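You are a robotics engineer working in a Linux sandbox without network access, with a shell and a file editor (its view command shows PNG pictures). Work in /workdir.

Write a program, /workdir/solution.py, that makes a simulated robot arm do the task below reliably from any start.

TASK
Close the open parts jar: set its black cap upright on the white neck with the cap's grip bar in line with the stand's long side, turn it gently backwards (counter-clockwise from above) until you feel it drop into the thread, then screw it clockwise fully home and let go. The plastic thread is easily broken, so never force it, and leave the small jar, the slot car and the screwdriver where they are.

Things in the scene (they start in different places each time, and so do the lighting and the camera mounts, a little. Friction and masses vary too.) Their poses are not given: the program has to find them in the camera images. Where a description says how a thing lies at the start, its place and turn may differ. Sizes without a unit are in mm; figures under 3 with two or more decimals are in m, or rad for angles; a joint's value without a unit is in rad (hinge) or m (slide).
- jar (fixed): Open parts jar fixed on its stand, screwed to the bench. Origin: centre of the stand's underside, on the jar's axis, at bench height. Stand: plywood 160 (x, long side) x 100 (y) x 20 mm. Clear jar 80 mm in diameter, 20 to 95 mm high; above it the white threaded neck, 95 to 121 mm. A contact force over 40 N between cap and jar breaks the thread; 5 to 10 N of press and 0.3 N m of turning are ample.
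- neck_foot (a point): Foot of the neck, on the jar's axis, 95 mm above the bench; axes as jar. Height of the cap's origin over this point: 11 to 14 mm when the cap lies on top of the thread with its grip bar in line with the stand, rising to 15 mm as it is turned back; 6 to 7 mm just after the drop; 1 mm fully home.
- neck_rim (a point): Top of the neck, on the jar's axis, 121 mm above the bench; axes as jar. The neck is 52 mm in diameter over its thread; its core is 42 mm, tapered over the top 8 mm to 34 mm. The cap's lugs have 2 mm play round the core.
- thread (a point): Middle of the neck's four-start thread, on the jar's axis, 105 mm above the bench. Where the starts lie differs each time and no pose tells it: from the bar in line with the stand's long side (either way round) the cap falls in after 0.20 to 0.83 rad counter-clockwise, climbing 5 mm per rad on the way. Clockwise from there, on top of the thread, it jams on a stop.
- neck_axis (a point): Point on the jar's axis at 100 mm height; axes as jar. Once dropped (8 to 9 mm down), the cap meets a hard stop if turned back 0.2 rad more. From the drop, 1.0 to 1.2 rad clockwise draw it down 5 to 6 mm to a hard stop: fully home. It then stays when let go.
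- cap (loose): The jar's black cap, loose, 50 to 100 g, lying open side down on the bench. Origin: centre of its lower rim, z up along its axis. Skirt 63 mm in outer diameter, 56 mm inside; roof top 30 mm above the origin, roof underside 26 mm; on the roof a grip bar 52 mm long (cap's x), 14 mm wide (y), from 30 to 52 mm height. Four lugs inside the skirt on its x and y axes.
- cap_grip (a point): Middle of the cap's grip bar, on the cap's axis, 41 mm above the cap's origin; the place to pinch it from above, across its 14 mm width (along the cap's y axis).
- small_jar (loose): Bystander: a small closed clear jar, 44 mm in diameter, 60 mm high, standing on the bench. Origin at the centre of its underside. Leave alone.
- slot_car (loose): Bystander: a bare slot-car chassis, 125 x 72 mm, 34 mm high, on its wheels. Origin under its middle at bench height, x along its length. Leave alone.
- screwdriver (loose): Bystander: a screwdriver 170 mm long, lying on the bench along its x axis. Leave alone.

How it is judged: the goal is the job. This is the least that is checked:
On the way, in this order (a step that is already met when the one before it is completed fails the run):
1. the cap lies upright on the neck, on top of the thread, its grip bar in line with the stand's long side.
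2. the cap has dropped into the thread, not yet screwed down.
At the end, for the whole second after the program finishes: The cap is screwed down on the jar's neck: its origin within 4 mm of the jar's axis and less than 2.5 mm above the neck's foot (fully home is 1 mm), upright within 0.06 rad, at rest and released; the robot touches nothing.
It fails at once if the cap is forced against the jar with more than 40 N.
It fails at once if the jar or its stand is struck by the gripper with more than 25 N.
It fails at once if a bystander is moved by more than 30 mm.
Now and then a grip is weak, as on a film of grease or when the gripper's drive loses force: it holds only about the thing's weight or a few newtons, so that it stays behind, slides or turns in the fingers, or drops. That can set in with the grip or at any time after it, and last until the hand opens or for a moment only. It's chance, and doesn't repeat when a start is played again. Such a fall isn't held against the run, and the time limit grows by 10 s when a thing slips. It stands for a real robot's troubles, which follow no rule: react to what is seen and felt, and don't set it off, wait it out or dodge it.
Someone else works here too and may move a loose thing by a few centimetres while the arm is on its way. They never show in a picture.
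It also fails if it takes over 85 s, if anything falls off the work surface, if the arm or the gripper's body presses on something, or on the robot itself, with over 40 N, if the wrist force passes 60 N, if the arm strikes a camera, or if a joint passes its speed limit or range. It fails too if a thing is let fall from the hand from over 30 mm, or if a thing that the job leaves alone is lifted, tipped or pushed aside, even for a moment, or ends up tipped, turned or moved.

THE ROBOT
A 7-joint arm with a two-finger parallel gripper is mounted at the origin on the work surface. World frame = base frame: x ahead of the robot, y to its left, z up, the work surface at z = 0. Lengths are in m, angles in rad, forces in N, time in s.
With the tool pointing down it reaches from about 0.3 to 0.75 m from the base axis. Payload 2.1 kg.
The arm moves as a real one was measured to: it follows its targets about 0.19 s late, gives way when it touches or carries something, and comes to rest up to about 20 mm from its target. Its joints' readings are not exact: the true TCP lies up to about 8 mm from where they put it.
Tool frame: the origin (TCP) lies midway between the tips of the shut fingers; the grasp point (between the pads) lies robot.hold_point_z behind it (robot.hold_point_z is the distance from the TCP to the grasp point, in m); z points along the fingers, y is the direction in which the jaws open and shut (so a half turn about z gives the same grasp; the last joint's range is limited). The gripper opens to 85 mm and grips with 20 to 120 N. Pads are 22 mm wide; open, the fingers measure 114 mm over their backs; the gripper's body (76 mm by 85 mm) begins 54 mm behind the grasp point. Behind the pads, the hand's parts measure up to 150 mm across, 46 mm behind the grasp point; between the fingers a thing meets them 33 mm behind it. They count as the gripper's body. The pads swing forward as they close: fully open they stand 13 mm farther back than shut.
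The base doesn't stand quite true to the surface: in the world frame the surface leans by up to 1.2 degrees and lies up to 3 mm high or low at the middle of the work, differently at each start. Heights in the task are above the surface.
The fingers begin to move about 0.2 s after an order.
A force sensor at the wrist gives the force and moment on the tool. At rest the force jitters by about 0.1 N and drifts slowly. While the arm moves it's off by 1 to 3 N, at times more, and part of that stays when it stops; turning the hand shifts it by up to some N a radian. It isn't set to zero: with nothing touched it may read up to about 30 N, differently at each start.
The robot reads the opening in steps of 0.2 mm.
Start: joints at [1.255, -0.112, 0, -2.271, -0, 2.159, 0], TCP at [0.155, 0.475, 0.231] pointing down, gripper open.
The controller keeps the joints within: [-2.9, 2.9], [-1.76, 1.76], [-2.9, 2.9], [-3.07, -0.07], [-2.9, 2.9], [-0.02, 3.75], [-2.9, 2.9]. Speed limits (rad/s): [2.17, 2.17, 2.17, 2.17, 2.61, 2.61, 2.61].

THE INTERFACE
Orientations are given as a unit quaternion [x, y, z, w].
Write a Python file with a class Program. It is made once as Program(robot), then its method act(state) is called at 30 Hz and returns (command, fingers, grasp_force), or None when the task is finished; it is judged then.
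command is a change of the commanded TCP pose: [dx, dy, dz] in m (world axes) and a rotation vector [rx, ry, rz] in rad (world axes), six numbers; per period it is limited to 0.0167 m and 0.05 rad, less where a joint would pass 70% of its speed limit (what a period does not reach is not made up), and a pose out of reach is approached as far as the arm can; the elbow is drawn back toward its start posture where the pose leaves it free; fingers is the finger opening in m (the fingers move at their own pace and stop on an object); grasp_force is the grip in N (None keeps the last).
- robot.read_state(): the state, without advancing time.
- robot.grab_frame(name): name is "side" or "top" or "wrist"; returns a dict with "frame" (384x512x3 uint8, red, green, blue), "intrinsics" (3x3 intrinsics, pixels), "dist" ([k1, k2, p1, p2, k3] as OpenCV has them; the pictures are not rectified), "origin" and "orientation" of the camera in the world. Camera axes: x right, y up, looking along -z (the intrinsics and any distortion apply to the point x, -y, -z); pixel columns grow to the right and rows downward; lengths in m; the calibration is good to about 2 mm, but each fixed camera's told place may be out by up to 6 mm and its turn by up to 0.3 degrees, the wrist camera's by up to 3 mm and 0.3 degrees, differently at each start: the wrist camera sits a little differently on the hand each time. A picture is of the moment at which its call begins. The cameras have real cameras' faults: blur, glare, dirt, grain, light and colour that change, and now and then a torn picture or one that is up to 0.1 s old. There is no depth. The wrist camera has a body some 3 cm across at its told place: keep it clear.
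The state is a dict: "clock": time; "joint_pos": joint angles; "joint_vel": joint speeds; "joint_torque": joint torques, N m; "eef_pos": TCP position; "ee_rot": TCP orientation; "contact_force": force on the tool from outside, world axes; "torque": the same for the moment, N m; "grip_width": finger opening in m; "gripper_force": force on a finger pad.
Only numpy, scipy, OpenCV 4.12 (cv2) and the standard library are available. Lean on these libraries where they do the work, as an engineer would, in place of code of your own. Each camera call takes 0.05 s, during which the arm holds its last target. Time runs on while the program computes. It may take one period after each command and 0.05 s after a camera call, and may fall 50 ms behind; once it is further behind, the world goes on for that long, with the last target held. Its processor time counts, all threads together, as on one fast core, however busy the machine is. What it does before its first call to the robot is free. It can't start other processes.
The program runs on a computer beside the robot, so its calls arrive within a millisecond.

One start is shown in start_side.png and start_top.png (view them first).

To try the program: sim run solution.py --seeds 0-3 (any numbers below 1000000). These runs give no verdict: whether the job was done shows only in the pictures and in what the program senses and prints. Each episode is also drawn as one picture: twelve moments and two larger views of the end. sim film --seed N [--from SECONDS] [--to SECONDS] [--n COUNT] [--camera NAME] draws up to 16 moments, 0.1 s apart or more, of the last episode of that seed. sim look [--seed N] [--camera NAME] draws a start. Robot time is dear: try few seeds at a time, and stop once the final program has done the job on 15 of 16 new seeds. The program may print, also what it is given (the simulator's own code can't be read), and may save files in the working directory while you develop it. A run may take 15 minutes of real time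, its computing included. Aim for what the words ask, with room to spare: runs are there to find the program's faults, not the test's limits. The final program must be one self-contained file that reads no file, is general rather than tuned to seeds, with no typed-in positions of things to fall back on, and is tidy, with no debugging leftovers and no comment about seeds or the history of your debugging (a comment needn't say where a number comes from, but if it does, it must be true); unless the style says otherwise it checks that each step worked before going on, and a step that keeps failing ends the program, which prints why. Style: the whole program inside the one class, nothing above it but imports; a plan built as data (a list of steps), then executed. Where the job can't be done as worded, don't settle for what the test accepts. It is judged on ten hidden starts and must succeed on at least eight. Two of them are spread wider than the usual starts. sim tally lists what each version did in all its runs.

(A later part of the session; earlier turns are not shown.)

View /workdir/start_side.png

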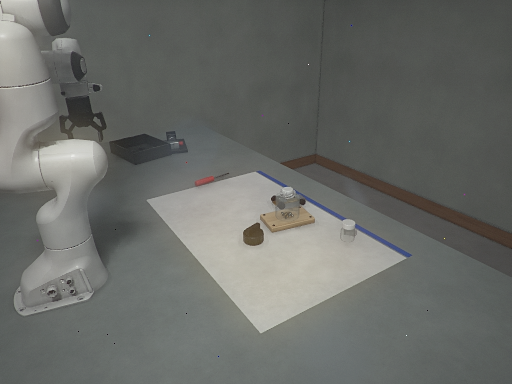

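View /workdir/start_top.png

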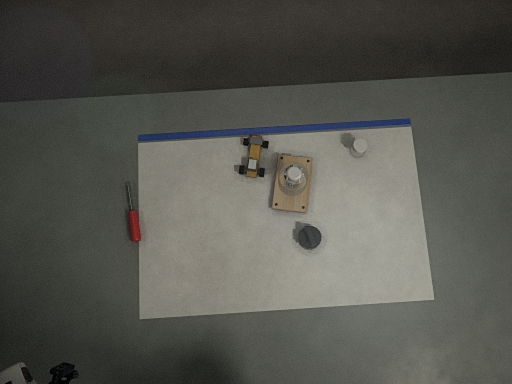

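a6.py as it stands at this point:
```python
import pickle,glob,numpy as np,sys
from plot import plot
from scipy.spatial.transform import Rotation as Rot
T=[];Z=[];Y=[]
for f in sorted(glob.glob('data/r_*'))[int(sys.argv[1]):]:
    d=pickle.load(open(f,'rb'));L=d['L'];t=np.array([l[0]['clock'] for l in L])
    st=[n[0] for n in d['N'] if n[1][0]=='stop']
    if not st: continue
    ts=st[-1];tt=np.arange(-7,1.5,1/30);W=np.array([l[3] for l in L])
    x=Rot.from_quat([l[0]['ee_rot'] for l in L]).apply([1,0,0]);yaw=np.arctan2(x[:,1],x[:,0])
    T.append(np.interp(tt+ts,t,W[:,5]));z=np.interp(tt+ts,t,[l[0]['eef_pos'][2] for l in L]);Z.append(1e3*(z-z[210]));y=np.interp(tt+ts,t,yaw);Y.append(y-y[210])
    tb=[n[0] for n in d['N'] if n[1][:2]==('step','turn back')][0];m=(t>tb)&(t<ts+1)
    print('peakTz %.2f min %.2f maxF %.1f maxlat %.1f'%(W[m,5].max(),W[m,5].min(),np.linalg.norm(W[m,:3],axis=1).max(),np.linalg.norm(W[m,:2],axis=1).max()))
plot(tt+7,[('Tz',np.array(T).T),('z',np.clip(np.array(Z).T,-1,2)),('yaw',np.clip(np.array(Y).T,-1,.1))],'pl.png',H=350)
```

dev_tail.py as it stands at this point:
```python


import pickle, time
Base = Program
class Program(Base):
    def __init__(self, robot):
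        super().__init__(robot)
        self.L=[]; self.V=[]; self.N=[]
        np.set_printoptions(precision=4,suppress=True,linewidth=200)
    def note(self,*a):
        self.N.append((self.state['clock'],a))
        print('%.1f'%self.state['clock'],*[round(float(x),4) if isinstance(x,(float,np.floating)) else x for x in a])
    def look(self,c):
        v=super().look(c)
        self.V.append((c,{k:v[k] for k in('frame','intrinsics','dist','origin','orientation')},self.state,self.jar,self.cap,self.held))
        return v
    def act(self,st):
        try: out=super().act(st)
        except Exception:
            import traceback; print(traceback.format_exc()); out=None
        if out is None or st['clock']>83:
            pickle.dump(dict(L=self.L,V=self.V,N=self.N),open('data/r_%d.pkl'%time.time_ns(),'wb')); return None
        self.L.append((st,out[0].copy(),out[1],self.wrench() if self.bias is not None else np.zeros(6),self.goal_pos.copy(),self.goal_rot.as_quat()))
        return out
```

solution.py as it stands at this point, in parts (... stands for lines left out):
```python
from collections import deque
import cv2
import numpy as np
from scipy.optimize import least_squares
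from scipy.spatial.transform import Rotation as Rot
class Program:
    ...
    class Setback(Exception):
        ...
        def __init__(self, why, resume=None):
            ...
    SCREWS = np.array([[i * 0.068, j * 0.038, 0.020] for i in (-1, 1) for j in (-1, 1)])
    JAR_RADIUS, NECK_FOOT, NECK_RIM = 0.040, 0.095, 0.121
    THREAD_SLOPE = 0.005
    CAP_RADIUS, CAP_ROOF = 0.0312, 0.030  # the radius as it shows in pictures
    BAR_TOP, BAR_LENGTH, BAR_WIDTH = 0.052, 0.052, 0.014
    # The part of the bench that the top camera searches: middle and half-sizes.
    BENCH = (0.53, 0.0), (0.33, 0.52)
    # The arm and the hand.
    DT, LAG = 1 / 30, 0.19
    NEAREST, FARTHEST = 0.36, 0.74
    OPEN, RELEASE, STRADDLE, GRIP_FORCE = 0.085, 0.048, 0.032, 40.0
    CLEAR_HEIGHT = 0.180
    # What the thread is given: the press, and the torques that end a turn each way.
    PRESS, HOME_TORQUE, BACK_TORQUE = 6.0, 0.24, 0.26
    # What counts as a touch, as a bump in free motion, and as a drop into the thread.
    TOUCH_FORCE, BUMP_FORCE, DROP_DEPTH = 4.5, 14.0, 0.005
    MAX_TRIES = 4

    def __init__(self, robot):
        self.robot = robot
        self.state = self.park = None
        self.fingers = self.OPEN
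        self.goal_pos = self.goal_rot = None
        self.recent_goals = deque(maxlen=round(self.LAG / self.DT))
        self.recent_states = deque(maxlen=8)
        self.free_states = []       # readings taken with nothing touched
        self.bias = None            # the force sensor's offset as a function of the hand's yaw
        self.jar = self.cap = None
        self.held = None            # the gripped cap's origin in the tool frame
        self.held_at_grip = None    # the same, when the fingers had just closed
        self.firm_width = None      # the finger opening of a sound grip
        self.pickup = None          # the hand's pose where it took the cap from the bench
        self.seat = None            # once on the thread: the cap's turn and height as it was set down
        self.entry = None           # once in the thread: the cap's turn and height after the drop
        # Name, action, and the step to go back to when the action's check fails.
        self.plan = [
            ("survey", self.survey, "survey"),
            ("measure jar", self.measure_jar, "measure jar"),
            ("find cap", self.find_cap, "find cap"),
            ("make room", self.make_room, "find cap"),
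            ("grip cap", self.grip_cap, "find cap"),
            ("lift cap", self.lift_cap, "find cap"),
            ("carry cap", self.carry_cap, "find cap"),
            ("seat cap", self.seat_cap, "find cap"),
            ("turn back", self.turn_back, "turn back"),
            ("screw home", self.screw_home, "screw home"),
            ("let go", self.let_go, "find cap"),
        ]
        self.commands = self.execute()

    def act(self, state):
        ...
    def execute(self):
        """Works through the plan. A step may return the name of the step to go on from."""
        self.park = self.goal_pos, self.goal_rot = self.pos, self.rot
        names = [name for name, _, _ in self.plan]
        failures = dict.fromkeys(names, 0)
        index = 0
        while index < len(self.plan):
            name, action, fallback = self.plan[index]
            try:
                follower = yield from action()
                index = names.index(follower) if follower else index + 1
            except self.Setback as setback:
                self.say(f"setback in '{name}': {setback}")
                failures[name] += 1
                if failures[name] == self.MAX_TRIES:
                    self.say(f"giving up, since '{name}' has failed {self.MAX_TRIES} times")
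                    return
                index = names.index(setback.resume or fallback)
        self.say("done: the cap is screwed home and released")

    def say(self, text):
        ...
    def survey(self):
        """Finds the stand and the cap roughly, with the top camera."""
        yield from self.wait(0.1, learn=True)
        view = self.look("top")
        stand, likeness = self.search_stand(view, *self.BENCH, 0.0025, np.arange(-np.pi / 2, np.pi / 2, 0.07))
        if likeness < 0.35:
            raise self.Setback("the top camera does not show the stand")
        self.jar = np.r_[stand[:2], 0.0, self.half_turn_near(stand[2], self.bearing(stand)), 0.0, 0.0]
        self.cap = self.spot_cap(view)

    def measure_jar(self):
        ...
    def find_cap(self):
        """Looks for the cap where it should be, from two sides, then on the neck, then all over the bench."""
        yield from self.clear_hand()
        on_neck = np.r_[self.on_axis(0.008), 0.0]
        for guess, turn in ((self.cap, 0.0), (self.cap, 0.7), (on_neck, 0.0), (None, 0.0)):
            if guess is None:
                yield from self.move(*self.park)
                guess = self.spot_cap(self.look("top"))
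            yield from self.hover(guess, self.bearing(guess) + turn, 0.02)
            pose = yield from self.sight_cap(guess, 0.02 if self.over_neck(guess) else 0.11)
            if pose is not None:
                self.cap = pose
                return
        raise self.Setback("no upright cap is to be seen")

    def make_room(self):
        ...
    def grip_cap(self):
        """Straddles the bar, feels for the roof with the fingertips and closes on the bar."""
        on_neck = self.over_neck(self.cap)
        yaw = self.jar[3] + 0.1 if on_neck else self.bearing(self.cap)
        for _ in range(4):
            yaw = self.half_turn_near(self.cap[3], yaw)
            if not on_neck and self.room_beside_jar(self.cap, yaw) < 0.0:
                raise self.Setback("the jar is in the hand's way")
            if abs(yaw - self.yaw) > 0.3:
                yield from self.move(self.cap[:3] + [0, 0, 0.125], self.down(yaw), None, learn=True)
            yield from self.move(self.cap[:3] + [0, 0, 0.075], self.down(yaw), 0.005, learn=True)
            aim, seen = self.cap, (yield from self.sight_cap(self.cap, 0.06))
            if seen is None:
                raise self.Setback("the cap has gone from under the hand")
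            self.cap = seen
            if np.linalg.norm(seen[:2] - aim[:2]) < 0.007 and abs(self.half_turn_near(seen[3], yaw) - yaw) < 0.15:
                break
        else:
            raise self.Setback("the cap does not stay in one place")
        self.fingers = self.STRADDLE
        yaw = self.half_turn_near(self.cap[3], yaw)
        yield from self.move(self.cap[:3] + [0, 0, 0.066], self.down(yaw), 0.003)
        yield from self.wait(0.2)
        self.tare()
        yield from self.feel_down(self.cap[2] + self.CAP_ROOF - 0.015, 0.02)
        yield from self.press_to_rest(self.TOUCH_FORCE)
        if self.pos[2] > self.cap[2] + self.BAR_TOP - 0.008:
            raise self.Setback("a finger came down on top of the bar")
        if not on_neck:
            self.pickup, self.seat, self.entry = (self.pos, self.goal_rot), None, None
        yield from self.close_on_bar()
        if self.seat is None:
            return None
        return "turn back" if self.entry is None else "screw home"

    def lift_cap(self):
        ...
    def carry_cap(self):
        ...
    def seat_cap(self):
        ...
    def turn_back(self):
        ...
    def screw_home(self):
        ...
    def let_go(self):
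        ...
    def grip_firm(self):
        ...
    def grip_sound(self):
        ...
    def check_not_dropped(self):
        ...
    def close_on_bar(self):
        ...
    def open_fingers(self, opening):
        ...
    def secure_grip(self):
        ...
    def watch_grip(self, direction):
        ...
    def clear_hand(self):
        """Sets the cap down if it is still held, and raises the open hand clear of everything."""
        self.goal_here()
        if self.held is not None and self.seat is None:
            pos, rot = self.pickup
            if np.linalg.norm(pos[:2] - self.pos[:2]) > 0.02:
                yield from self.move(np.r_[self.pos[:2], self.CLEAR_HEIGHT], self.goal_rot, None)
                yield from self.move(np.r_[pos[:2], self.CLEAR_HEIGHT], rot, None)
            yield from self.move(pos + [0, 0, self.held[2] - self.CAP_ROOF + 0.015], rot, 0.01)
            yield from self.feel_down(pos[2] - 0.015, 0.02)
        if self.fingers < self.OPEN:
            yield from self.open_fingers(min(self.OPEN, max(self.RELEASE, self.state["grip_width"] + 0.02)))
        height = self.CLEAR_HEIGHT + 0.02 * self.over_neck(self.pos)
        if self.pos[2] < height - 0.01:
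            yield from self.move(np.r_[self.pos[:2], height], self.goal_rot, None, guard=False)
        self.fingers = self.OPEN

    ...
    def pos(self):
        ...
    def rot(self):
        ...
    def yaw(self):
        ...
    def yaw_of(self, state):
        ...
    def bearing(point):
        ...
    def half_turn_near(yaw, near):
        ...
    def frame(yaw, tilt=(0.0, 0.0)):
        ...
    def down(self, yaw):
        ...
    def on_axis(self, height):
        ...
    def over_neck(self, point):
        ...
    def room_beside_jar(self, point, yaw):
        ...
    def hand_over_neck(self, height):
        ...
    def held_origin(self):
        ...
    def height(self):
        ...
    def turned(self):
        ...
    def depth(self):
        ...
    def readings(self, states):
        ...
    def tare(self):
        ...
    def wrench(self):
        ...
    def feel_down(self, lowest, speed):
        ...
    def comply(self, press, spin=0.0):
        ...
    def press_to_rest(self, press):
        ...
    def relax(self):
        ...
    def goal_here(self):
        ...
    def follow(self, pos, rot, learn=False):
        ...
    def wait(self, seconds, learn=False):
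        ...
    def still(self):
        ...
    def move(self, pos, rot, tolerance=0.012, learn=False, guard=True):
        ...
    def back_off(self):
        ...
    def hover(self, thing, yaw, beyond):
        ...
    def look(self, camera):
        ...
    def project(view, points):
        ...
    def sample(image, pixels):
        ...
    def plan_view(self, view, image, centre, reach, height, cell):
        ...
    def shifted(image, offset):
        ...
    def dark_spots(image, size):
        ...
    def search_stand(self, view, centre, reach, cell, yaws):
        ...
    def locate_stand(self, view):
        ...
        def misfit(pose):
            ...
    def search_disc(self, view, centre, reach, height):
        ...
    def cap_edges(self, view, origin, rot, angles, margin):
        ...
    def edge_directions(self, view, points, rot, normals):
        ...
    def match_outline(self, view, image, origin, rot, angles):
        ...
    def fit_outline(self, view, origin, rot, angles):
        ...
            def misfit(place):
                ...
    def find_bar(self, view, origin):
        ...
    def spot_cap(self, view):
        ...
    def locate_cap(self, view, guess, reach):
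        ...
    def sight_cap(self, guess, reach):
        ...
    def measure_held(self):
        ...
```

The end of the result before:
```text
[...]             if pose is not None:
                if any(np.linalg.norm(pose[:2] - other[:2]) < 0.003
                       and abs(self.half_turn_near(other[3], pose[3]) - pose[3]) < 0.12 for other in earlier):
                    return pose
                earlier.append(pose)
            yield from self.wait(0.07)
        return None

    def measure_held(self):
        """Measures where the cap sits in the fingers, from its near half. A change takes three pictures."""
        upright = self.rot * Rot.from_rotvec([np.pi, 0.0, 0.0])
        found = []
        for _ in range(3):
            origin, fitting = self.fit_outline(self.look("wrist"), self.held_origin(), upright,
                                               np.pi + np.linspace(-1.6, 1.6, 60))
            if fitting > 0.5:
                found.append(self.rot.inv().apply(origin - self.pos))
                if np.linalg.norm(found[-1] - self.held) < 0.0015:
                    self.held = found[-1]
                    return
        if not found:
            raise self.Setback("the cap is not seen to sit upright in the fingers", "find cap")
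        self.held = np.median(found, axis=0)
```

```bash
cd /workdir; python3 - <<'E'
s=open('solution.py').read()
def rep(a,b):
    global s
    assert s.count(a)==1,a
    s=s.replace(a,b)
rep('''        """Looks for the cap where it should be, from two sides, then on the neck, then all over the bench."""
        yield from self.clear_hand()
        on_neck = np.r_[self.on_axis(0.008), 0.0]
        for guess, turn in ((self.cap, 0.0), (self.cap, 0.7), (on_neck, 0.0), (None, 0.0)):''','''        """Looks for the cap where it should be, then on or beside the jar, then all over the bench."""
        yield from self.clear_hand()
        by_jar = np.r_[self.jar[:3] if self.over_neck(self.cap) else self.on_axis(0.008), 0.0]
        for guess, turn in ((self.cap, 0.0), (self.cap, 0.7), (by_jar, 0.0), (None, 0.0)):''')
rep("0.02 if self.over_neck(guess) else 0.11","0.02 if guess[2] > self.NECK_FOOT / 2 else 0.11")
rep('''self.held[2] - self.CAP_ROOF + 0.015], rot, 0.01)
''','''self.held[2] - self.CAP_ROOF + 0.018], rot)
            self.held = None
''')
rep("yield from self.wait(0.1, learn=True)","yield from self.wait(0.3, learn=True)")
rep("likeness < 0.35","likeness < 0.25")
rep("    NEAREST, FARTHEST = 0.36, 0.74\n","    NEAREST, FARTHEST = 0.36, 0.74  # from the base axis\n")
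open('solution.py','w').write(s)
E
cat > dev_tail.py <<'E'


import pickle, time
Base = Program
class Program(Base):
    def __init__(self, robot):
        super().__init__(robot)
        self.L=[]; self.V=[]; self.N=[]
        np.set_printoptions(precision=4,suppress=True,linewidth=200)
        def wrap(n,a):
            def f():
                self.note('step',n); return a()
            return f
        self.plan=[(n,wrap(n,a),b) for n,a,b in self.plan]
    def note(self,*a):
        self.N.append((self.state['clock'],a))
    def relax(self):
        self.note('stop'); return super().relax()
    def measure_held(self):
        super().measure_held(); print('   %.1f held'%self.state['clock'],self.held)
    def look(self,c):
        v=super().look(c)
        self.V.append((c,{k:v[k] for k in('frame','intrinsics','dist','origin','orientation')},self.state,self.jar,self.cap,self.held))
        return v
    def act(self,st):
        try: out=super().act(st)
        except Exception:
            import traceback; print(traceback.format_exc()); out=None
        if out is None or st['clock']>83:
            pickle.dump(dict(L=self.L,V=self.V,N=self.N),open('data/r_%d.pkl'%time.time_ns(),'wb')); return None
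        self.L.append((st,out[0].copy(),out[1],self.wrench() if self.bias is not None else np.zeros(6),self.goal_pos.copy(),self.goal_rot.as_quat()))
        return out
E
cat > faults.py <<'E'

FAULTS=[((.655,.025),('lift cap',0.9,0.0150,0.02)),((.563,-.008),('carry cap',1.5,0.0150,0.02)),((.573,.195),('screw home',6.4,0.0165,99)),((.543,.122),('carry cap',-0.11,0.02,0.25))]
E
cat solution.py dev_tail.py faults.py inj_tail.py > inj.py; time sim run inj.py --seeds 16-19; python3 a6.py 18
```

```text
seed 16: ran (53.83 s, 1.21 s of it while the program computed)
  peaks (forces smoothed over 0.04 s; joint_speed as a share of its limit): {'wrist_N': 8.21, 'joint_speed': 0.47}; upsets: ['cap was moved 20 mm at 3.0 s']
  printed:
    FAULT PLAN ('carry cap', 1.5, 0.015, 0.02)
       15.2 held [-0.0006  0.0004  0.0303]
       17.0 held [-0.0009  0.0004  0.0301]
    18.5 FAULT [ 0.5756 -0.0038  0.1804]
       19.1 held [-0.0008  0.0004  0.0367]
       22.7 held [-0.0006  0.0004  0.0375]
    22.7 s: taking a fresh grip of the cap on the neck
       27.7 held [-0.0008  0.0003  0.031 ]
    28.2 s: seated 9.8 mm above the neck's foot, 0.02 rad from in line
       28.2 held [-0.0008  0.0003  0.0312]
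    31.6 s: setback in 'turn back': the grip has given way
       31.6 held [-0.001   0.0004  0.0306]
    31.6 s: taking a fresh grip of the cap on the neck
       35.9 held [0.0007 0.0003 0.0307]
       41.2 held [0.0008 0.0003 0.0302]
    41.2 s: dropped 8.0 mm into the thread, 0.67 rad back
       41.2 held [0.0008 0.0003 0.0302]
    49.2 s: met the stop after 1.07 rad clockwise and 5.6 mm down
    52.3 s: done: the cap is screwed home and released
seed 17: ran (61.22 s, 1.32 s of it while the program computed)
  peaks (forces smoothed over 0.04 s; joint_speed as a share of its limit): {'wrist_N': 9.59, 'joint_speed': 0.44}
  printed:
    FAULT PLAN ('lift cap', 0.9, 0.015, 0.02)
       17.2 held [-0.0016  0.0006  0.0305]
    18.1 FAULT [ 0.4978 -0.2947  0.0618]
       19.2 held [-0.0021  0.0006  0.0346]
    19.2 s: setback in 'lift cap': the cap is slipping in the fingers
    32.1 s: the grip is weak; taking it again
       35.2 held [-0.0011  0.0007  0.0304]
       37.2 held [-0.0016  0.0007  0.0297]
       39.9 held [-0.0013  0.0006  0.0305]
       44.2 held [-0.0013  0.0006  0.0306]
    44.6 s: seated 11.0 mm above the neck's foot, 0.02 rad from in line
       44.6 held [-0.0012  0.0006  0.0306]
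       48.5 held [-0.0013  0.0005  0.0306]
    48.5 s: dropped 9.0 mm into the thread, 0.40 rad back
       48.5 held [-0.0013  0.0005  0.0307]
    56.9 s: met the stop after 1.07 rad clockwise and 5.3 mm down
    59.7 s: done: the cap is screwed home and released
seed 18: ran (84.39 s, 5.41 s of it while the program computed)
  peaks (forces smoothed over 0.04 s; joint_speed as a share of its limit): {'wrist_N': 7.09, 'joint_speed': 0.53}; upsets: ['cap was moved 35 mm at 7.6 s']
  printed:
    FAULT PLAN ('carry cap', -0.11, 0.02, 0.25)
       18.0 held [-0.0008 -0.0006  0.0298]
       19.9 held [-0.0007 -0.0006  0.0299]
    21.1 FAULT [0.5507 0.0103 0.1803]
    21.7 s: setback in 'carry cap': the cap has slipped out of the fingers
    37.8 s: setback in 'find cap': no upright cap is to be seen
    54.6 s: setback in 'find cap': no upright cap is to be seen
    71.0 s: setback in 'find cap': no upright cap is to be seen
seed 19: ran (50.53 s, 1.43 s of it while the program computed)
  peaks (forces smoothed over 0.04 s; joint_speed as a share of its limit): {'wrist_N': 9.66, 'joint_speed': 0.46}
  printed:
    FAULT PLAN ('screw home', 6.4, 0.0165, 99)
       16.2 held [-0.0002  0.002   0.0321]
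       18.2 held [-0.0002  0.0016  0.0322]
       20.5 held [-0.0001  0.0014  0.033 ]
       25.9 held [-0.      0.0014  0.033 ]
    26.4 s: seated 10.0 mm above the neck's foot, 0.02 rad from in line
       26.4 held [-0.0001  0.0015  0.0328]
       31.0 held [0.0007 0.0014 0.033 ]
    31.0 s: dropped 9.0 mm into the thread, 0.43 rad back
       31.0 held [0.0007 0.0013 0.0332]
    37.4 FAULT [0.5726 0.1847 0.1322]
    38.3 s: setback in 'screw home': the grip has given way
       38.3 held [0.0011 0.0024 0.0326]
    38.3 s: taking a fresh grip of the cap on the neck
       43.0 held [0.0018 0.0017 0.0324]
    46.0 s: met the stop after 1.03 rad clockwise and 4.5 mm down
    49.0 s: done: the cap is screwed home and released
seed 16 drawn, picture: /workdir/pics/film_26_16.png
seed 17 drawn, picture: /workdir/pics/film_26_17.png
seed 18 drawn, picture: /workdir/pics/film_26_18.png
seed 19 drawn, picture: /workdir/pics/film_26_19.png
4 run
peakTz 0.29 min -0.12 maxF 11.9 maxlat 6.1
peakTz 0.29 min -0.11 maxF 8.3 maxlat 3.7
peakTz 0.26 min -0.08 maxF 10.1 maxlat 4.5

real	9m55.885s
user	0m0.133s
sys	0m0.053s
```

```bash
cd /workdir; sim film --seed 18 --from 21 --to 23.2 --n 12 --camera wrist
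```

View /workdir/pics/film_26_18.png

```text
picture: /workdir/pics/part_1_18.png
```

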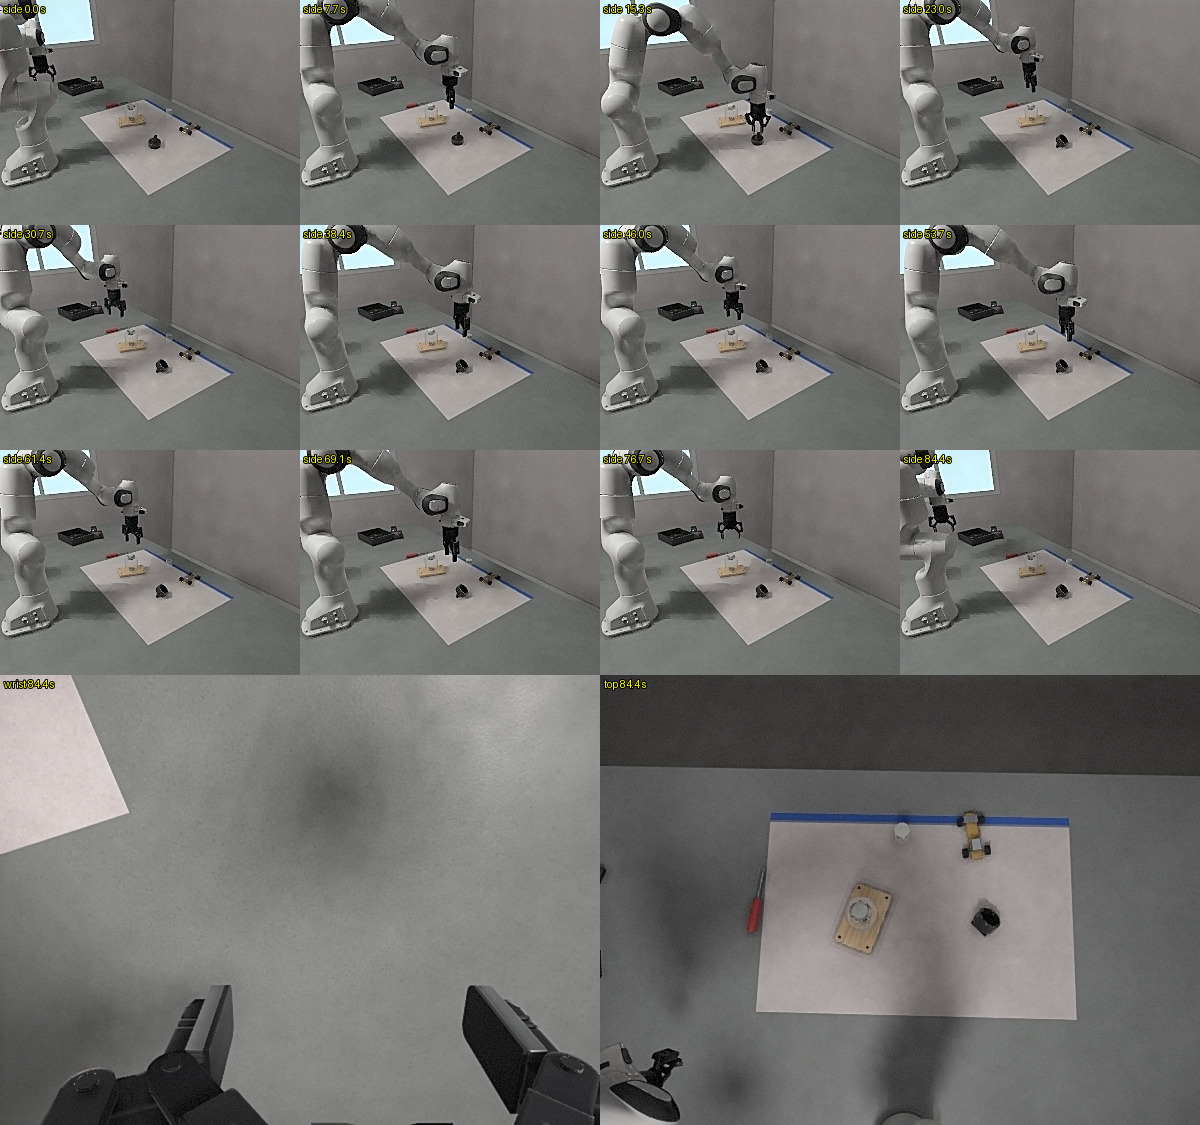

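```bash
cd /workdir; python3 - <<'E'
s=open('solution.py').read()
def rep(a,b):
    global s
    assert s.count(a)==1,a
    s=s.replace(a,b)
i=s.index("        # Name, action, and"); j=s.index("        self.commands =")
s=s[:i]+'''        # Name, action, the step to go back to when the action fails, and how many failures end the program.
        self.plan = [
            ("survey", self.survey, "survey", 5),
            ("measure jar", self.measure_jar, "measure jar", 3),
            ("find cap", self.find_cap, "find cap", 2),
            ("make room", self.make_room, "find cap", 3),
            ("grip cap", self.grip_cap, "find cap", 4),
            ("lift cap", self.lift_cap, "find cap", 4),
            ("carry cap", self.carry_cap, "find cap", 3),
            ("seat cap", self.seat_cap, "find cap", 3),
            ("turn back", self.turn_back, "turn back", 4),
            ("screw home", self.screw_home, "screw home", 4),
            ("let go", self.let_go, "find cap", 2),
        ]
'''+s[j:]
rep("    MAX_TRIES = 4\n","")
rep("names = [name for name, _, _ in self.plan]","names = [step[0] for step in self.plan]")
rep("name, action, fallback = self.plan[index]","name, action, fallback, tries = self.plan[index]")
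rep("== self.MAX_TRIES:","== tries:")
rep("{self.MAX_TRIES} times","{tries} times")
open('solution.py','w').write(s)
E
sed -i 's/\[(n,wrap(n,a),b) for n,a,b in self.plan\]/[(n,wrap(n,a),b,c) for n,a,b,c in self.plan]/' dev_tail.py
sed -n 288,520p solution.py; time sim run solution.py --seeds 100-107
```

```text

    def grip_firm(self):
        return (abs(self.state["grip_width"] - self.firm_width) < 0.0011
                and self.state["gripper_force"] > 0.5 * self.GRIP_FORCE)

    def grip_sound(self):
        """The grip is firm, the fingertips are at the roof and the cap has not shifted since."""
        return (self.grip_firm() and self.held[2] < self.CAP_ROOF + 0.007
                and np.linalg.norm(self.held - self.held_at_grip) < 0.0032)

    def check_not_dropped(self):
        """If the fingers have shut on nothing, the cap is taken to be somewhere below the hand."""
        if self.held is not None and self.state["grip_width"] < 0.5 * self.BAR_WIDTH:
            self.held = None
            self.cap = np.r_[self.on_axis(0.012) if self.over_neck(self.pos) else np.r_[self.pos[:2], 0.0], 0.0]
            raise self.Setback("the cap has slipped out of the fingers", "find cap")

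    def close_on_bar(self):
        """Closes the fingers, their tips on the roof, and checks the grip by feel and by sight."""
        for _ in range(3):
            self.fingers = 0.0
            for _ in range(22):
                yield from self.comply(2.5)
            self.firm_width = self.state["grip_width"]
            if abs(self.firm_width - self.BAR_WIDTH) > 0.003:
                raise self.Setback("the fingers have not closed on the bar", "find cap")
            if self.grip_firm():
                break
            self.say("the grip is weak; taking it again")
            yield from self.open_fingers(self.STRADDLE)
            yield from self.press_to_rest(self.TOUCH_FORCE)
        else:
            raise self.Setback("the grip stays weak", "find cap")
        self.held = np.array([0.0, 0.0, self.CAP_ROOF])
        self.measure_held()
        self.held_at_grip = self.held
        if np.linalg.norm(self.held[:2]) > 0.009:
            raise self.Setback("the bar is gripped off its middle", "find cap")

    def open_fingers(self, opening):
        """Takes the press off first, so that the fingertips do not drag the cap as they part."""
        for _ in range(30):
            if self.wrench()[2] < 1.2:
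                break
            yield from self.comply(-2.5)
        self.fingers, self.held = opening, None
        for _ in range(14):
            yield from self.comply(-0.5)
        self.goal_here()

    def secure_grip(self):
        """With the cap on the neck: takes a fresh grip if the present one has given way."""
        self.check_not_dropped()
        self.cap = np.r_[self.held_origin(), self.yaw]
        self.measure_held()
        if self.grip_sound():
            return
        self.say("taking a fresh grip of the cap on the neck")
        yield from self.open_fingers(self.STRADDLE)
        yield from self.press_to_rest(self.TOUCH_FORCE)
        yield from self.close_on_bar()

    def watch_grip(self, direction):
        """While turning: if the bar prises the fingers apart, turns the hand back into line with it."""
        self.check_not_dropped()
        if self.grip_firm():
            return
        for _ in range(20):
            prised = self.state["grip_width"] > self.firm_width + 0.0006
            yield from self.comply(3.0, -0.2 * direction * prised)
        raise self.Setback("the grip has given way")

    def clear_hand(self):
        """Sets the cap down if it is still held, and raises the open hand clear of everything."""
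        self.goal_here()
        if self.held is not None and self.seat is None:
            pos, rot = self.pickup
            if np.linalg.norm(pos[:2] - self.pos[:2]) > 0.02:
                yield from self.move(np.r_[self.pos[:2], self.CLEAR_HEIGHT], self.goal_rot, None)
                yield from self.move(np.r_[pos[:2], self.CLEAR_HEIGHT], rot, None)
            yield from self.move(pos + [0, 0, self.held[2] - self.CAP_ROOF + 0.018], rot)
            self.held = None
            yield from self.feel_down(pos[2] - 0.015, 0.02)
        if self.fingers < self.OPEN:
            yield from self.open_fingers(min(self.OPEN, max(self.RELEASE, self.state["grip_width"] + 0.02)))
        height = self.CLEAR_HEIGHT + 0.02 * self.over_neck(self.pos)
        if self.pos[2] < height - 0.01:
            yield from self.move(np.r_[self.pos[:2], height], self.goal_rot, None, guard=False)
        self.fingers = self.OPEN

    # ---- poses ----

    @property
    def pos(self):
        return np.array(self.state["eef_pos"])

    @property
    def rot(self):
        return Rot.from_quat(self.state["ee_rot"])

    @property
    def yaw(self):
        return self.yaw_of(self.state)

    def yaw_of(self, state):
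        base = state["joint_pos"][0]
        yaw = self.bearing(Rot.from_quat(state["ee_rot"]).apply([1, 0, 0]))
        return base + (yaw - base + np.pi) % (2 * np.pi) - np.pi

    @staticmethod
    def bearing(point):
        return np.arctan2(point[1], point[0])

    @staticmethod
    def half_turn_near(yaw, near):
        """`yaw`, give or take half turns, as close to `near` as it comes."""
        return near + (yaw - near + np.pi / 2) % np.pi - np.pi / 2

    @staticmethod
    def frame(yaw, tilt=(0.0, 0.0)):
        return Rot.from_rotvec([tilt[0], tilt[1], 0.0]) * Rot.from_rotvec([0.0, 0.0, yaw])

    def down(self, yaw):
        """The hand's orientation when it points squarely at the bench."""
        return self.frame(yaw, self.jar[4:]) * Rot.from_rotvec([np.pi, 0.0, 0.0])

    def on_axis(self, height):
        """The point of the jar's axis that lies `height` above the neck's foot."""
        return self.jar[:3] + self.frame(0.0, self.jar[4:]).apply([0, 0, self.NECK_FOOT + height])

    def over_neck(self, point):
        return np.linalg.norm(point[:2] - self.jar[:2]) < 0.02

    def room_beside_jar(self, point, yaw):
        """The gap between the jar and the fingers' linkage when the hand is down at `point`."""
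        offset = self.frame(-yaw).apply(np.r_[self.jar[:2] - point[:2], 0.0])[:2]
        return np.linalg.norm(np.maximum(np.abs(offset) - [0.022, 0.070], 0.0)) - self.JAR_RADIUS

    def hand_over_neck(self, height):
        """The hand's pose that holds the cap on the jar's axis, in line with the stand."""
        rot = self.down(self.jar[3] + 0.02)  # a hair away from the stop on top of the thread
        return self.on_axis(height) - rot.apply(self.held), rot

    def held_origin(self):
        return self.pos + self.rot.apply(self.held)

    def height(self):
        """The height of the held cap's origin above the neck's foot."""
        return (self.held_origin() - self.on_axis(0.0))[2]

    def turned(self):
        """How far the held cap is turned counter-clockwise from the stand's long side."""
        return self.yaw - self.jar[3]

    def depth(self):
        """How far the held cap is below where it would ride on top of the thread at its present turn."""
        seat_turn, seat_height = self.seat
        return seat_height + self.THREAD_SLOPE * (self.turned() - seat_turn) - self.height()

    # ---- touch ----

    def readings(self, states):
        """The terms that the force sensor's offset depends on, and what it read, for each state."""
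        yaws = np.array([self.yaw_of(state) for state in states])
        return (np.c_[np.ones_like(yaws), np.sin(yaws), np.cos(yaws)],
                np.array([np.r_[state["contact_force"], state["torque"]] for state in states]))

    def tare(self):
        """Fits how the sensor's offset turns with the hand, and zeroes it on the latest readings."""
        terms, read = self.readings(self.free_states)
        normal, moments = terms.T @ terms / len(terms), terms.T @ read / len(terms)
        self.bias = np.hstack([np.linalg.solve(normal + np.diag([0, ridge, ridge]), moments[:, part])
                               for ridge, part in ((1e-2, slice(0, 3)), (1e-5, slice(3, 6)))])
        terms, read = self.readings(self.recent_states)
        self.bias[0] += (read - terms @ self.bias).mean(axis=0)

    def wrench(self):
        """The force and moment on the tool from what it touches."""
        terms, read = self.readings(list(self.recent_states)[-2:])
        return (read - terms @ self.bias).mean(axis=0)

    def feel_down(self, lowest, speed):
        """Lowers the hand until it feels something."""
        while self.wrench()[2] < 0.7 * self.TOUCH_FORCE:
            self.check_not_dropped()
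            if self.goal_pos[2] < lowest:
                raise self.Setback("nothing was felt where a surface should be")
            yield from self.follow(self.goal_pos - [0, 0, speed * self.DT], self.goal_rot)

    def comply(self, press, spin=0.0):
        """One period of pressing down, giving way sideways and spinning about the cap's axis."""
        wrench = self.wrench()
        sideways = wrench[:2] - np.clip(wrench[:2], -1.0, 1.0)
        velocity = np.clip(np.r_[0.0015 * sideways, 0.002 * (wrench[2] - press)], -0.015, 0.02)
        lean = (self.down(self.yaw) * self.rot.inv()).as_rotvec()
        omega = 0.5 * lean + spin * self.frame(0.0, self.jar[4:]).apply([0, 0, 1])
        if self.held is not None:
            velocity -= np.cross(omega, self.rot.apply(self.held))
        yield np.r_[velocity, omega] * self.DT

    def press_to_rest(self, press):
        """Presses down until the hand has stopped sinking."""
        heights = deque(maxlen=12)
        for _ in range(120):
            self.check_not_dropped()
            yield from self.comply(press)
            heights.append(self.pos[2])
            if len(heights) == heights.maxlen and np.ptp(heights) < 0.0004 and self.wrench()[2] > 0.65 * press:
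                return
        raise self.Setback("the hand finds no support", "find cap")

    def relax(self):
        """Unwinds the torque that the arm has built up."""
        for _ in range(20):
            yield from self.comply(2.5, np.clip(0.3 * self.wrench()[5], -0.1, 0.1))

    # ---- free motion ----

    def goal_here(self):
        self.goal_pos, self.goal_rot = self.pos, self.down(self.yaw)
        self.recent_goals.clear()

    def follow(self, pos, rot, learn=False):
        """One period: passes on the goal's change and, when slow, trims away what the arm falls short by."""
        command = np.r_[pos - self.goal_pos, (rot * self.goal_rot.inv()).as_rotvec()]
        self.goal_pos, self.goal_rot = pos, rot
        self.recent_goals.append((pos, rot))
        due_pos, due_rot = self.recent_goals[0]
        if np.linalg.norm(pos - due_pos) < 0.012 and (rot * due_rot.inv()).magnitude() < 0.05:
            command += 2.5 * self.DT * np.r_[due_pos - self.pos, (due_rot * self.rot.inv()).as_rotvec()]
        if learn:
            self.free_states.append(self.state)
        yield command
seed 100: ran (47.83 s, 1.43 s of it while the program computed)
  peaks (forces smoothed over 0.04 s; joint_speed as a share of its limit): {'wrist_N': 8.21, 'joint_speed': 0.61}
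  printed:
    27.1 s: seated 9.0 mm above the neck's foot, 0.02 rad from in line
    35.4 s: dropped 9.4 mm into the thread, 0.88 rad back
    43.4 s: met the stop after 1.07 rad clockwise and 5.5 mm down
    46.4 s: done: the cap is screwed home and released
seed 101: ran (42.28 s, 1.57 s of it while the program computed)
  peaks (forces smoothed over 0.04 s; joint_speed as a share of its limit): {'wrist_N': 7.86, 'joint_speed': 0.45}
  printed:
    24.8 s: seated 10.3 mm above the neck's foot, 0.02 rad from in line
    29.4 s: dropped 8.2 mm into the thread, 0.44 rad back
    37.8 s: met the stop after 1.07 rad clockwise and 5.4 mm down
    40.8 s: done: the cap is screwed home and released
seed 102: ran (49.73 s, 1.4 s of it while the program computed)
  peaks (forces smoothed over 0.04 s; joint_speed as a share of its limit): {'wrist_N': 7.38, 'joint_speed': 0.49}; upsets: ['cap was moved 26 mm at 7.5 s']
  printed:
    16.0 s: the grip is weak; taking it again
    19.0 s: the grip is weak; taking it again
    31.0 s: seated 10.1 mm above the neck's foot, 0.02 rad from in line
    37.5 s: dropped 9.2 mm into the thread, 0.68 rad back
    45.2 s: met the stop after 1.06 rad clockwise and 5.4 mm down
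    48.2 s: done: the cap is screwed home and released
seed 103: ran (47.52 s, 1.38 s of it while the program computed)
  peaks (forces smoothed over 0.04 s; joint_speed as a share of its limit): {'wrist_N': 8.99, 'joint_speed': 0.49}; upsets: ['cap was moved 18 mm at 7.3 s']
  printed:
    26.8 s: seated 10.0 mm above the neck's foot, 0.02 rad from in line
    35.0 s: dropped 9.0 mm into the thread, 0.81 rad back
    43.0 s: met the stop after 1.08 rad clockwise and 6.1 mm down
    46.1 s: done: the cap is screwed home and released
seed 104: ran (46.68 s, 0.98 s of it while the program computed)
  peaks (forces smoothed over 0.04 s; joint_speed as a share of its limit): {'wrist_N': 10.07, 'joint_speed': 0.48}
  printed:
    28.8 s: seated 9.2 mm above the neck's foot, 0.02 rad from in line
    33.8 s: dropped 8.1 mm into the thread, 0.50 rad back
    42.5 s: met the stop after 1.07 rad clockwise and 5.4 mm down
    45.3 s: done: the cap is screwed home and released
seed 105: ran (44.7 s, 1.17 s of it while the program computed)
  peaks (forces smoothed over 0.04 s; joint_speed as a share of its limit): {'wrist_N': 9.72, 'joint_speed': 0.51}; upsets: ['cap was moved 29 mm at 7.9 s']
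  printed:
    27.3 s: seated 11.7 mm above the neck's foot, 0.02 rad from in line
    32.3 s: dropped 8.2 mm into the thread, 0.51 rad back
    40.5 s: met the stop after 1.07 rad clockwise and 5.8 mm down
    43.3 s: done: the cap is screwed home and released
seed 106: ran (46.96 s, 1.39 s of it while the program computed)
  peaks (forces smoothed over 0.04 s; joint_speed as a share of its limit): {'wrist_N': 7.97, 'joint_speed': 0.44}
  printed:
    25.1 s: seated 8.3 mm above the neck's foot, 0.02 rad from in line
    33.1 s: setback in 'turn back': the grip has given way
    34.1 s: dropped 8.0 mm into the thread, 0.87 rad back
    42.5 s: met the stop after 1.07 rad clockwise and 5.6 mm down
    45.5 s: done: the cap is screwed home and released
seed 107: ran (46.18 s, 1.44 s of it while the program computed)
  peaks (forces smoothed over 0.04 s; joint_speed as a share of its limit): {'wrist_N': 8.19, 'joint_speed': 0.47}
  printed:
    27.7 s: seated 9.9 mm above the neck's foot, 0.02 rad from in line
    33.7 s: dropped 8.0 mm into the thread, 0.57 rad back
    41.7 s: met the stop after 1.06 rad clockwise and 5.8 mm down
    44.8 s: done: the cap is screwed home and released
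seed 100 drawn, picture: /workdir/pics/film_34_100.png
seed 101 drawn, picture: /workdir/pics/film_34_101.png
seed 102 drawn, picture: /workdir/pics/film_34_102.png
seed 103 drawn, picture: /workdir/pics/film_34_103.png
seed 104 drawn, picture: /workdir/pics/film_34_104.png
seed 105 drawn, picture: /workdir/pics/film_34_105.png
seed 106 drawn, picture: /workdir/pics/film_34_106.png
seed 107 drawn, picture: /workdir/pics/film_34_107.png
8 run

real	8m56.827s
user	0m0.092s
sys	0m0.026s
```

```bash
cd /workdir; time sim run solution.py --seeds 108-115; python3 - <<'E'
import cv2,glob,numpy as np
ims=[]
for s in range(100,116):
    f=sorted(glob.glob(f'pics/film_*_{s}.png'))[-1]; im=cv2.imread(f)[675:]
    im=cv2.resize(im,(800,300),interpolation=cv2.INTER_AREA); cv2.putText(im,str(s),(5,40),0,.8,(0,0,255),2); ims.append(im)
for k in range(2): cv2.imwrite(f'm{k}.png',np.vstack([np.hstack(ims[k*8+i*2:k*8+i*2+2]) for i in range(4)]))
E
sim tally
```

View /workdir/m0.png

View /workdir/m1.png

```text
seed 108: ran (56.63 s, 1.57 s of it while the program computed)
  peaks (forces smoothed over 0.04 s; joint_speed as a share of its limit): {'wrist_N': 9.94, 'joint_speed': 0.44}; upsets: ['cap was moved 27 mm at 7.5 s']
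  printed:
    17.8 s: setback in 'lift cap': the cap is slipping in the fingers
    40.4 s: seated 12.9 mm above the neck's foot, 0.02 rad from in line
    44.2 s: dropped 8.6 mm into the thread, 0.38 rad back
    52.5 s: met the stop after 1.03 rad clockwise and 5.3 mm down
    55.2 s: done: the cap is screwed home and released
seed 109: ran (48.07 s, 0.77 s of it while the program computed)
  peaks (forces smoothed over 0.04 s; joint_speed as a share of its limit): {'wrist_N': 9.43, 'joint_speed': 0.49}
  printed:
    28.3 s: seated 9.5 mm above the neck's foot, 0.02 rad from in line
    35.1 s: dropped 8.6 mm into the thread, 0.67 rad back
    43.7 s: met the stop after 1.09 rad clockwise and 5.3 mm down
    46.7 s: done: the cap is screwed home and released
seed 110: ran (48.4 s, 0.72 s of it while the program computed)
  peaks (forces smoothed over 0.04 s; joint_speed as a share of its limit): {'wrist_N': 6.9, 'joint_speed': 0.47}
  printed:
    27.2 s: taking a fresh grip of the cap on the neck
    31.7 s: seated 10.5 mm above the neck's foot, 0.02 rad from in line
    36.0 s: dropped 9.3 mm into the thread, 0.42 rad back
    44.1 s: met the stop after 1.07 rad clockwise and 5.5 mm down
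    47.0 s: done: the cap is screwed home and released
seed 111: ran (46.43 s, 0.99 s of it while the program computed)
  peaks (forces smoothed over 0.04 s; joint_speed as a share of its limit): {'wrist_N': 8.6, 'joint_speed': 0.47}
  printed:
    26.7 s: seated 9.4 mm above the neck's foot, 0.02 rad from in line
    34.0 s: dropped 8.6 mm into the thread, 0.74 rad back
    42.0 s: met the stop after 1.06 rad clockwise and 5.4 mm down
    45.1 s: done: the cap is screwed home and released
seed 112: ran (41.46 s, 0.99 s of it while the program computed)
  peaks (forces smoothed over 0.04 s; joint_speed as a share of its limit): {'wrist_N': 10.18, 'joint_speed': 0.45}
  printed:
    25.2 s: seated 11.6 mm above the neck's foot, 0.02 rad from in line
    28.5 s: dropped 8.2 mm into the thread, 0.31 rad back
    37.3 s: met the stop after 1.07 rad clockwise and 5.6 mm down
    40.0 s: done: the cap is screwed home and released
seed 113: ran (45.29 s, 1.12 s of it while the program computed)
  peaks (forces smoothed over 0.04 s; joint_speed as a share of its limit): {'wrist_N': 9.42, 'joint_speed': 0.44}
  printed:
    26.7 s: seated 9.8 mm above the neck's foot, 0.02 rad from in line
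    32.3 s: dropped 8.3 mm into the thread, 0.55 rad back
    41.0 s: met the stop after 1.07 rad clockwise and 5.7 mm down
    43.9 s: done: the cap is screwed home and released
seed 114: ran (47.92 s, 1.18 s of it while the program computed)
  peaks (forces smoothed over 0.04 s; joint_speed as a share of its limit): {'wrist_N': 8.04, 'joint_speed': 0.45}
  printed:
    28.4 s: seated 9.3 mm above the neck's foot, 0.02 rad from in line
    35.1 s: dropped 7.5 mm into the thread, 0.65 rad back
    43.4 s: met the stop after 1.07 rad clockwise and 5.5 mm down
    46.5 s: done: the cap is screwed home and released
seed 115: ran (44.62 s, 1.0 s of it while the program computed)
  peaks (forces smoothed over 0.04 s; joint_speed as a share of its limit): {'wrist_N': 7.83, 'joint_speed': 0.45}
  printed:
    25.1 s: seated 13.4 mm above the neck's foot, 0.02 rad from in line
    28.0 s: dropped 9.3 mm into the thread, 0.26 rad back
    28.0 s: taking a fresh grip of the cap on the neck
    40.3 s: met the stop after 1.06 rad clockwise and 4.4 mm down
    43.3 s: done: the cap is screwed home and released
seed 108 drawn, picture: /workdir/pics/film_42_108.png
seed 109 drawn, picture: /workdir/pics/film_42_109.png
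seed 110 drawn, picture: /workdir/pics/film_42_110.png
seed 111 drawn, picture: /workdir/pics/film_42_111.png
seed 112 drawn, picture: /workdir/pics/film_42_112.png
seed 113 drawn, picture: /workdir/pics/film_42_113.png
seed 114 drawn, picture: /workdir/pics/film_42_114.png
seed 115 drawn, picture: /workdir/pics/film_42_115.png
8 run
version 1, probe0.py: 2 runs, on seeds 0-1; peak wrist force 0 N, highest fall 0 mm, largest shift of a thing to be left alone 0 mm
version 2, probe1.py: 2 runs, on seeds 10-11; peak wrist force 2 N, highest fall 0 mm, largest shift of a thing to be left alone 0 mm
version 3, dev.py: 1 runs, on seeds 10; peak wrist force 10 N, highest fall 0 mm, largest shift of a thing to be left alone 0 mm
version 4, dev.py: 4 runs, on seeds 11-14; peak wrist force 10 N, highest fall 0 mm, largest shift of a thing to be left alone 0 mm
version 5, dev.py: 8 runs, on seeds 14-21; peak wrist force 11 N, highest fall 0 mm, largest shift of a thing to be left alone 0 mm
version 6, inj.py: 5 runs, on seeds 16-20; peak wrist force 11 N, highest fall 100 mm, largest shift of a thing to be left alone 0 mm
version 7, inj.py: 4 runs, on seeds 16-19; peak wrist force 10 N, highest fall 22 mm, largest shift of a thing to be left alone 0 mm
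version 8, solution.py as it stands: 16 runs, on seeds 100-115; peak wrist force 10 N, highest fall 0 mm, largest shift of a thing to be left alone 0 mm

real	8m41.554s
user	0m0.129s
sys	0m0.029s
```

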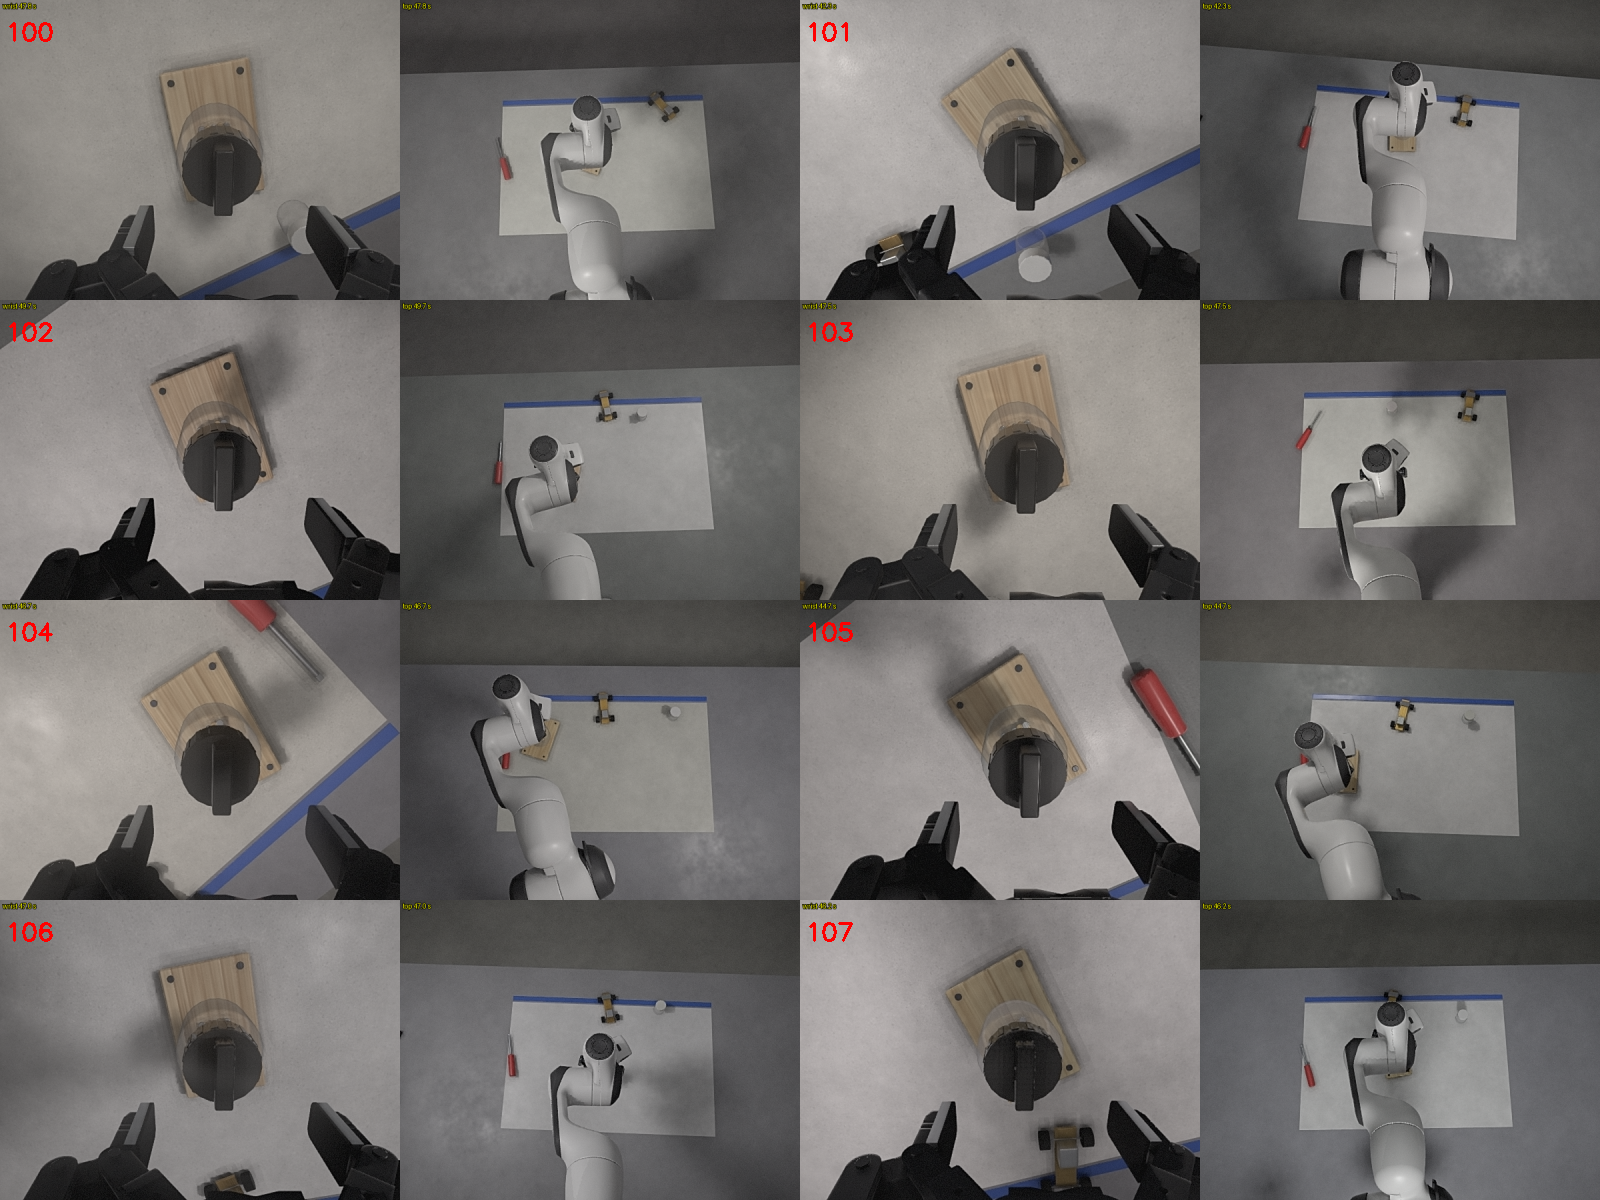

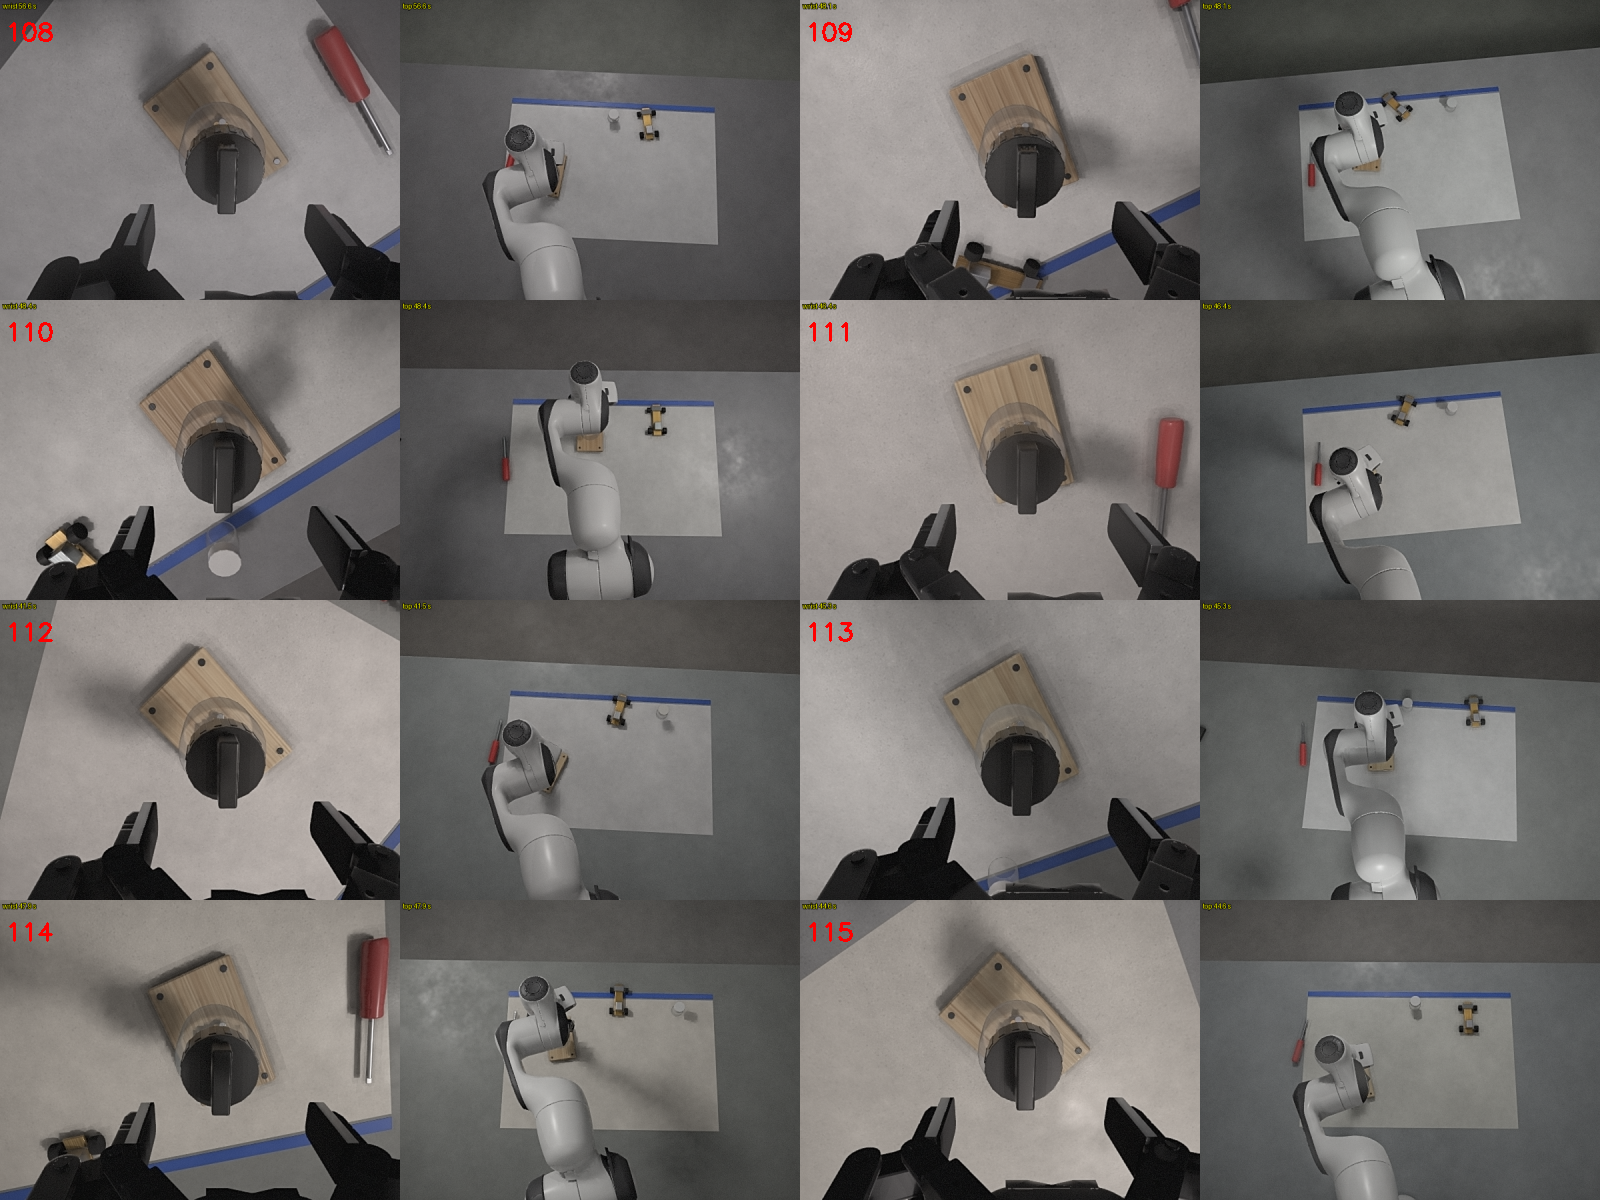

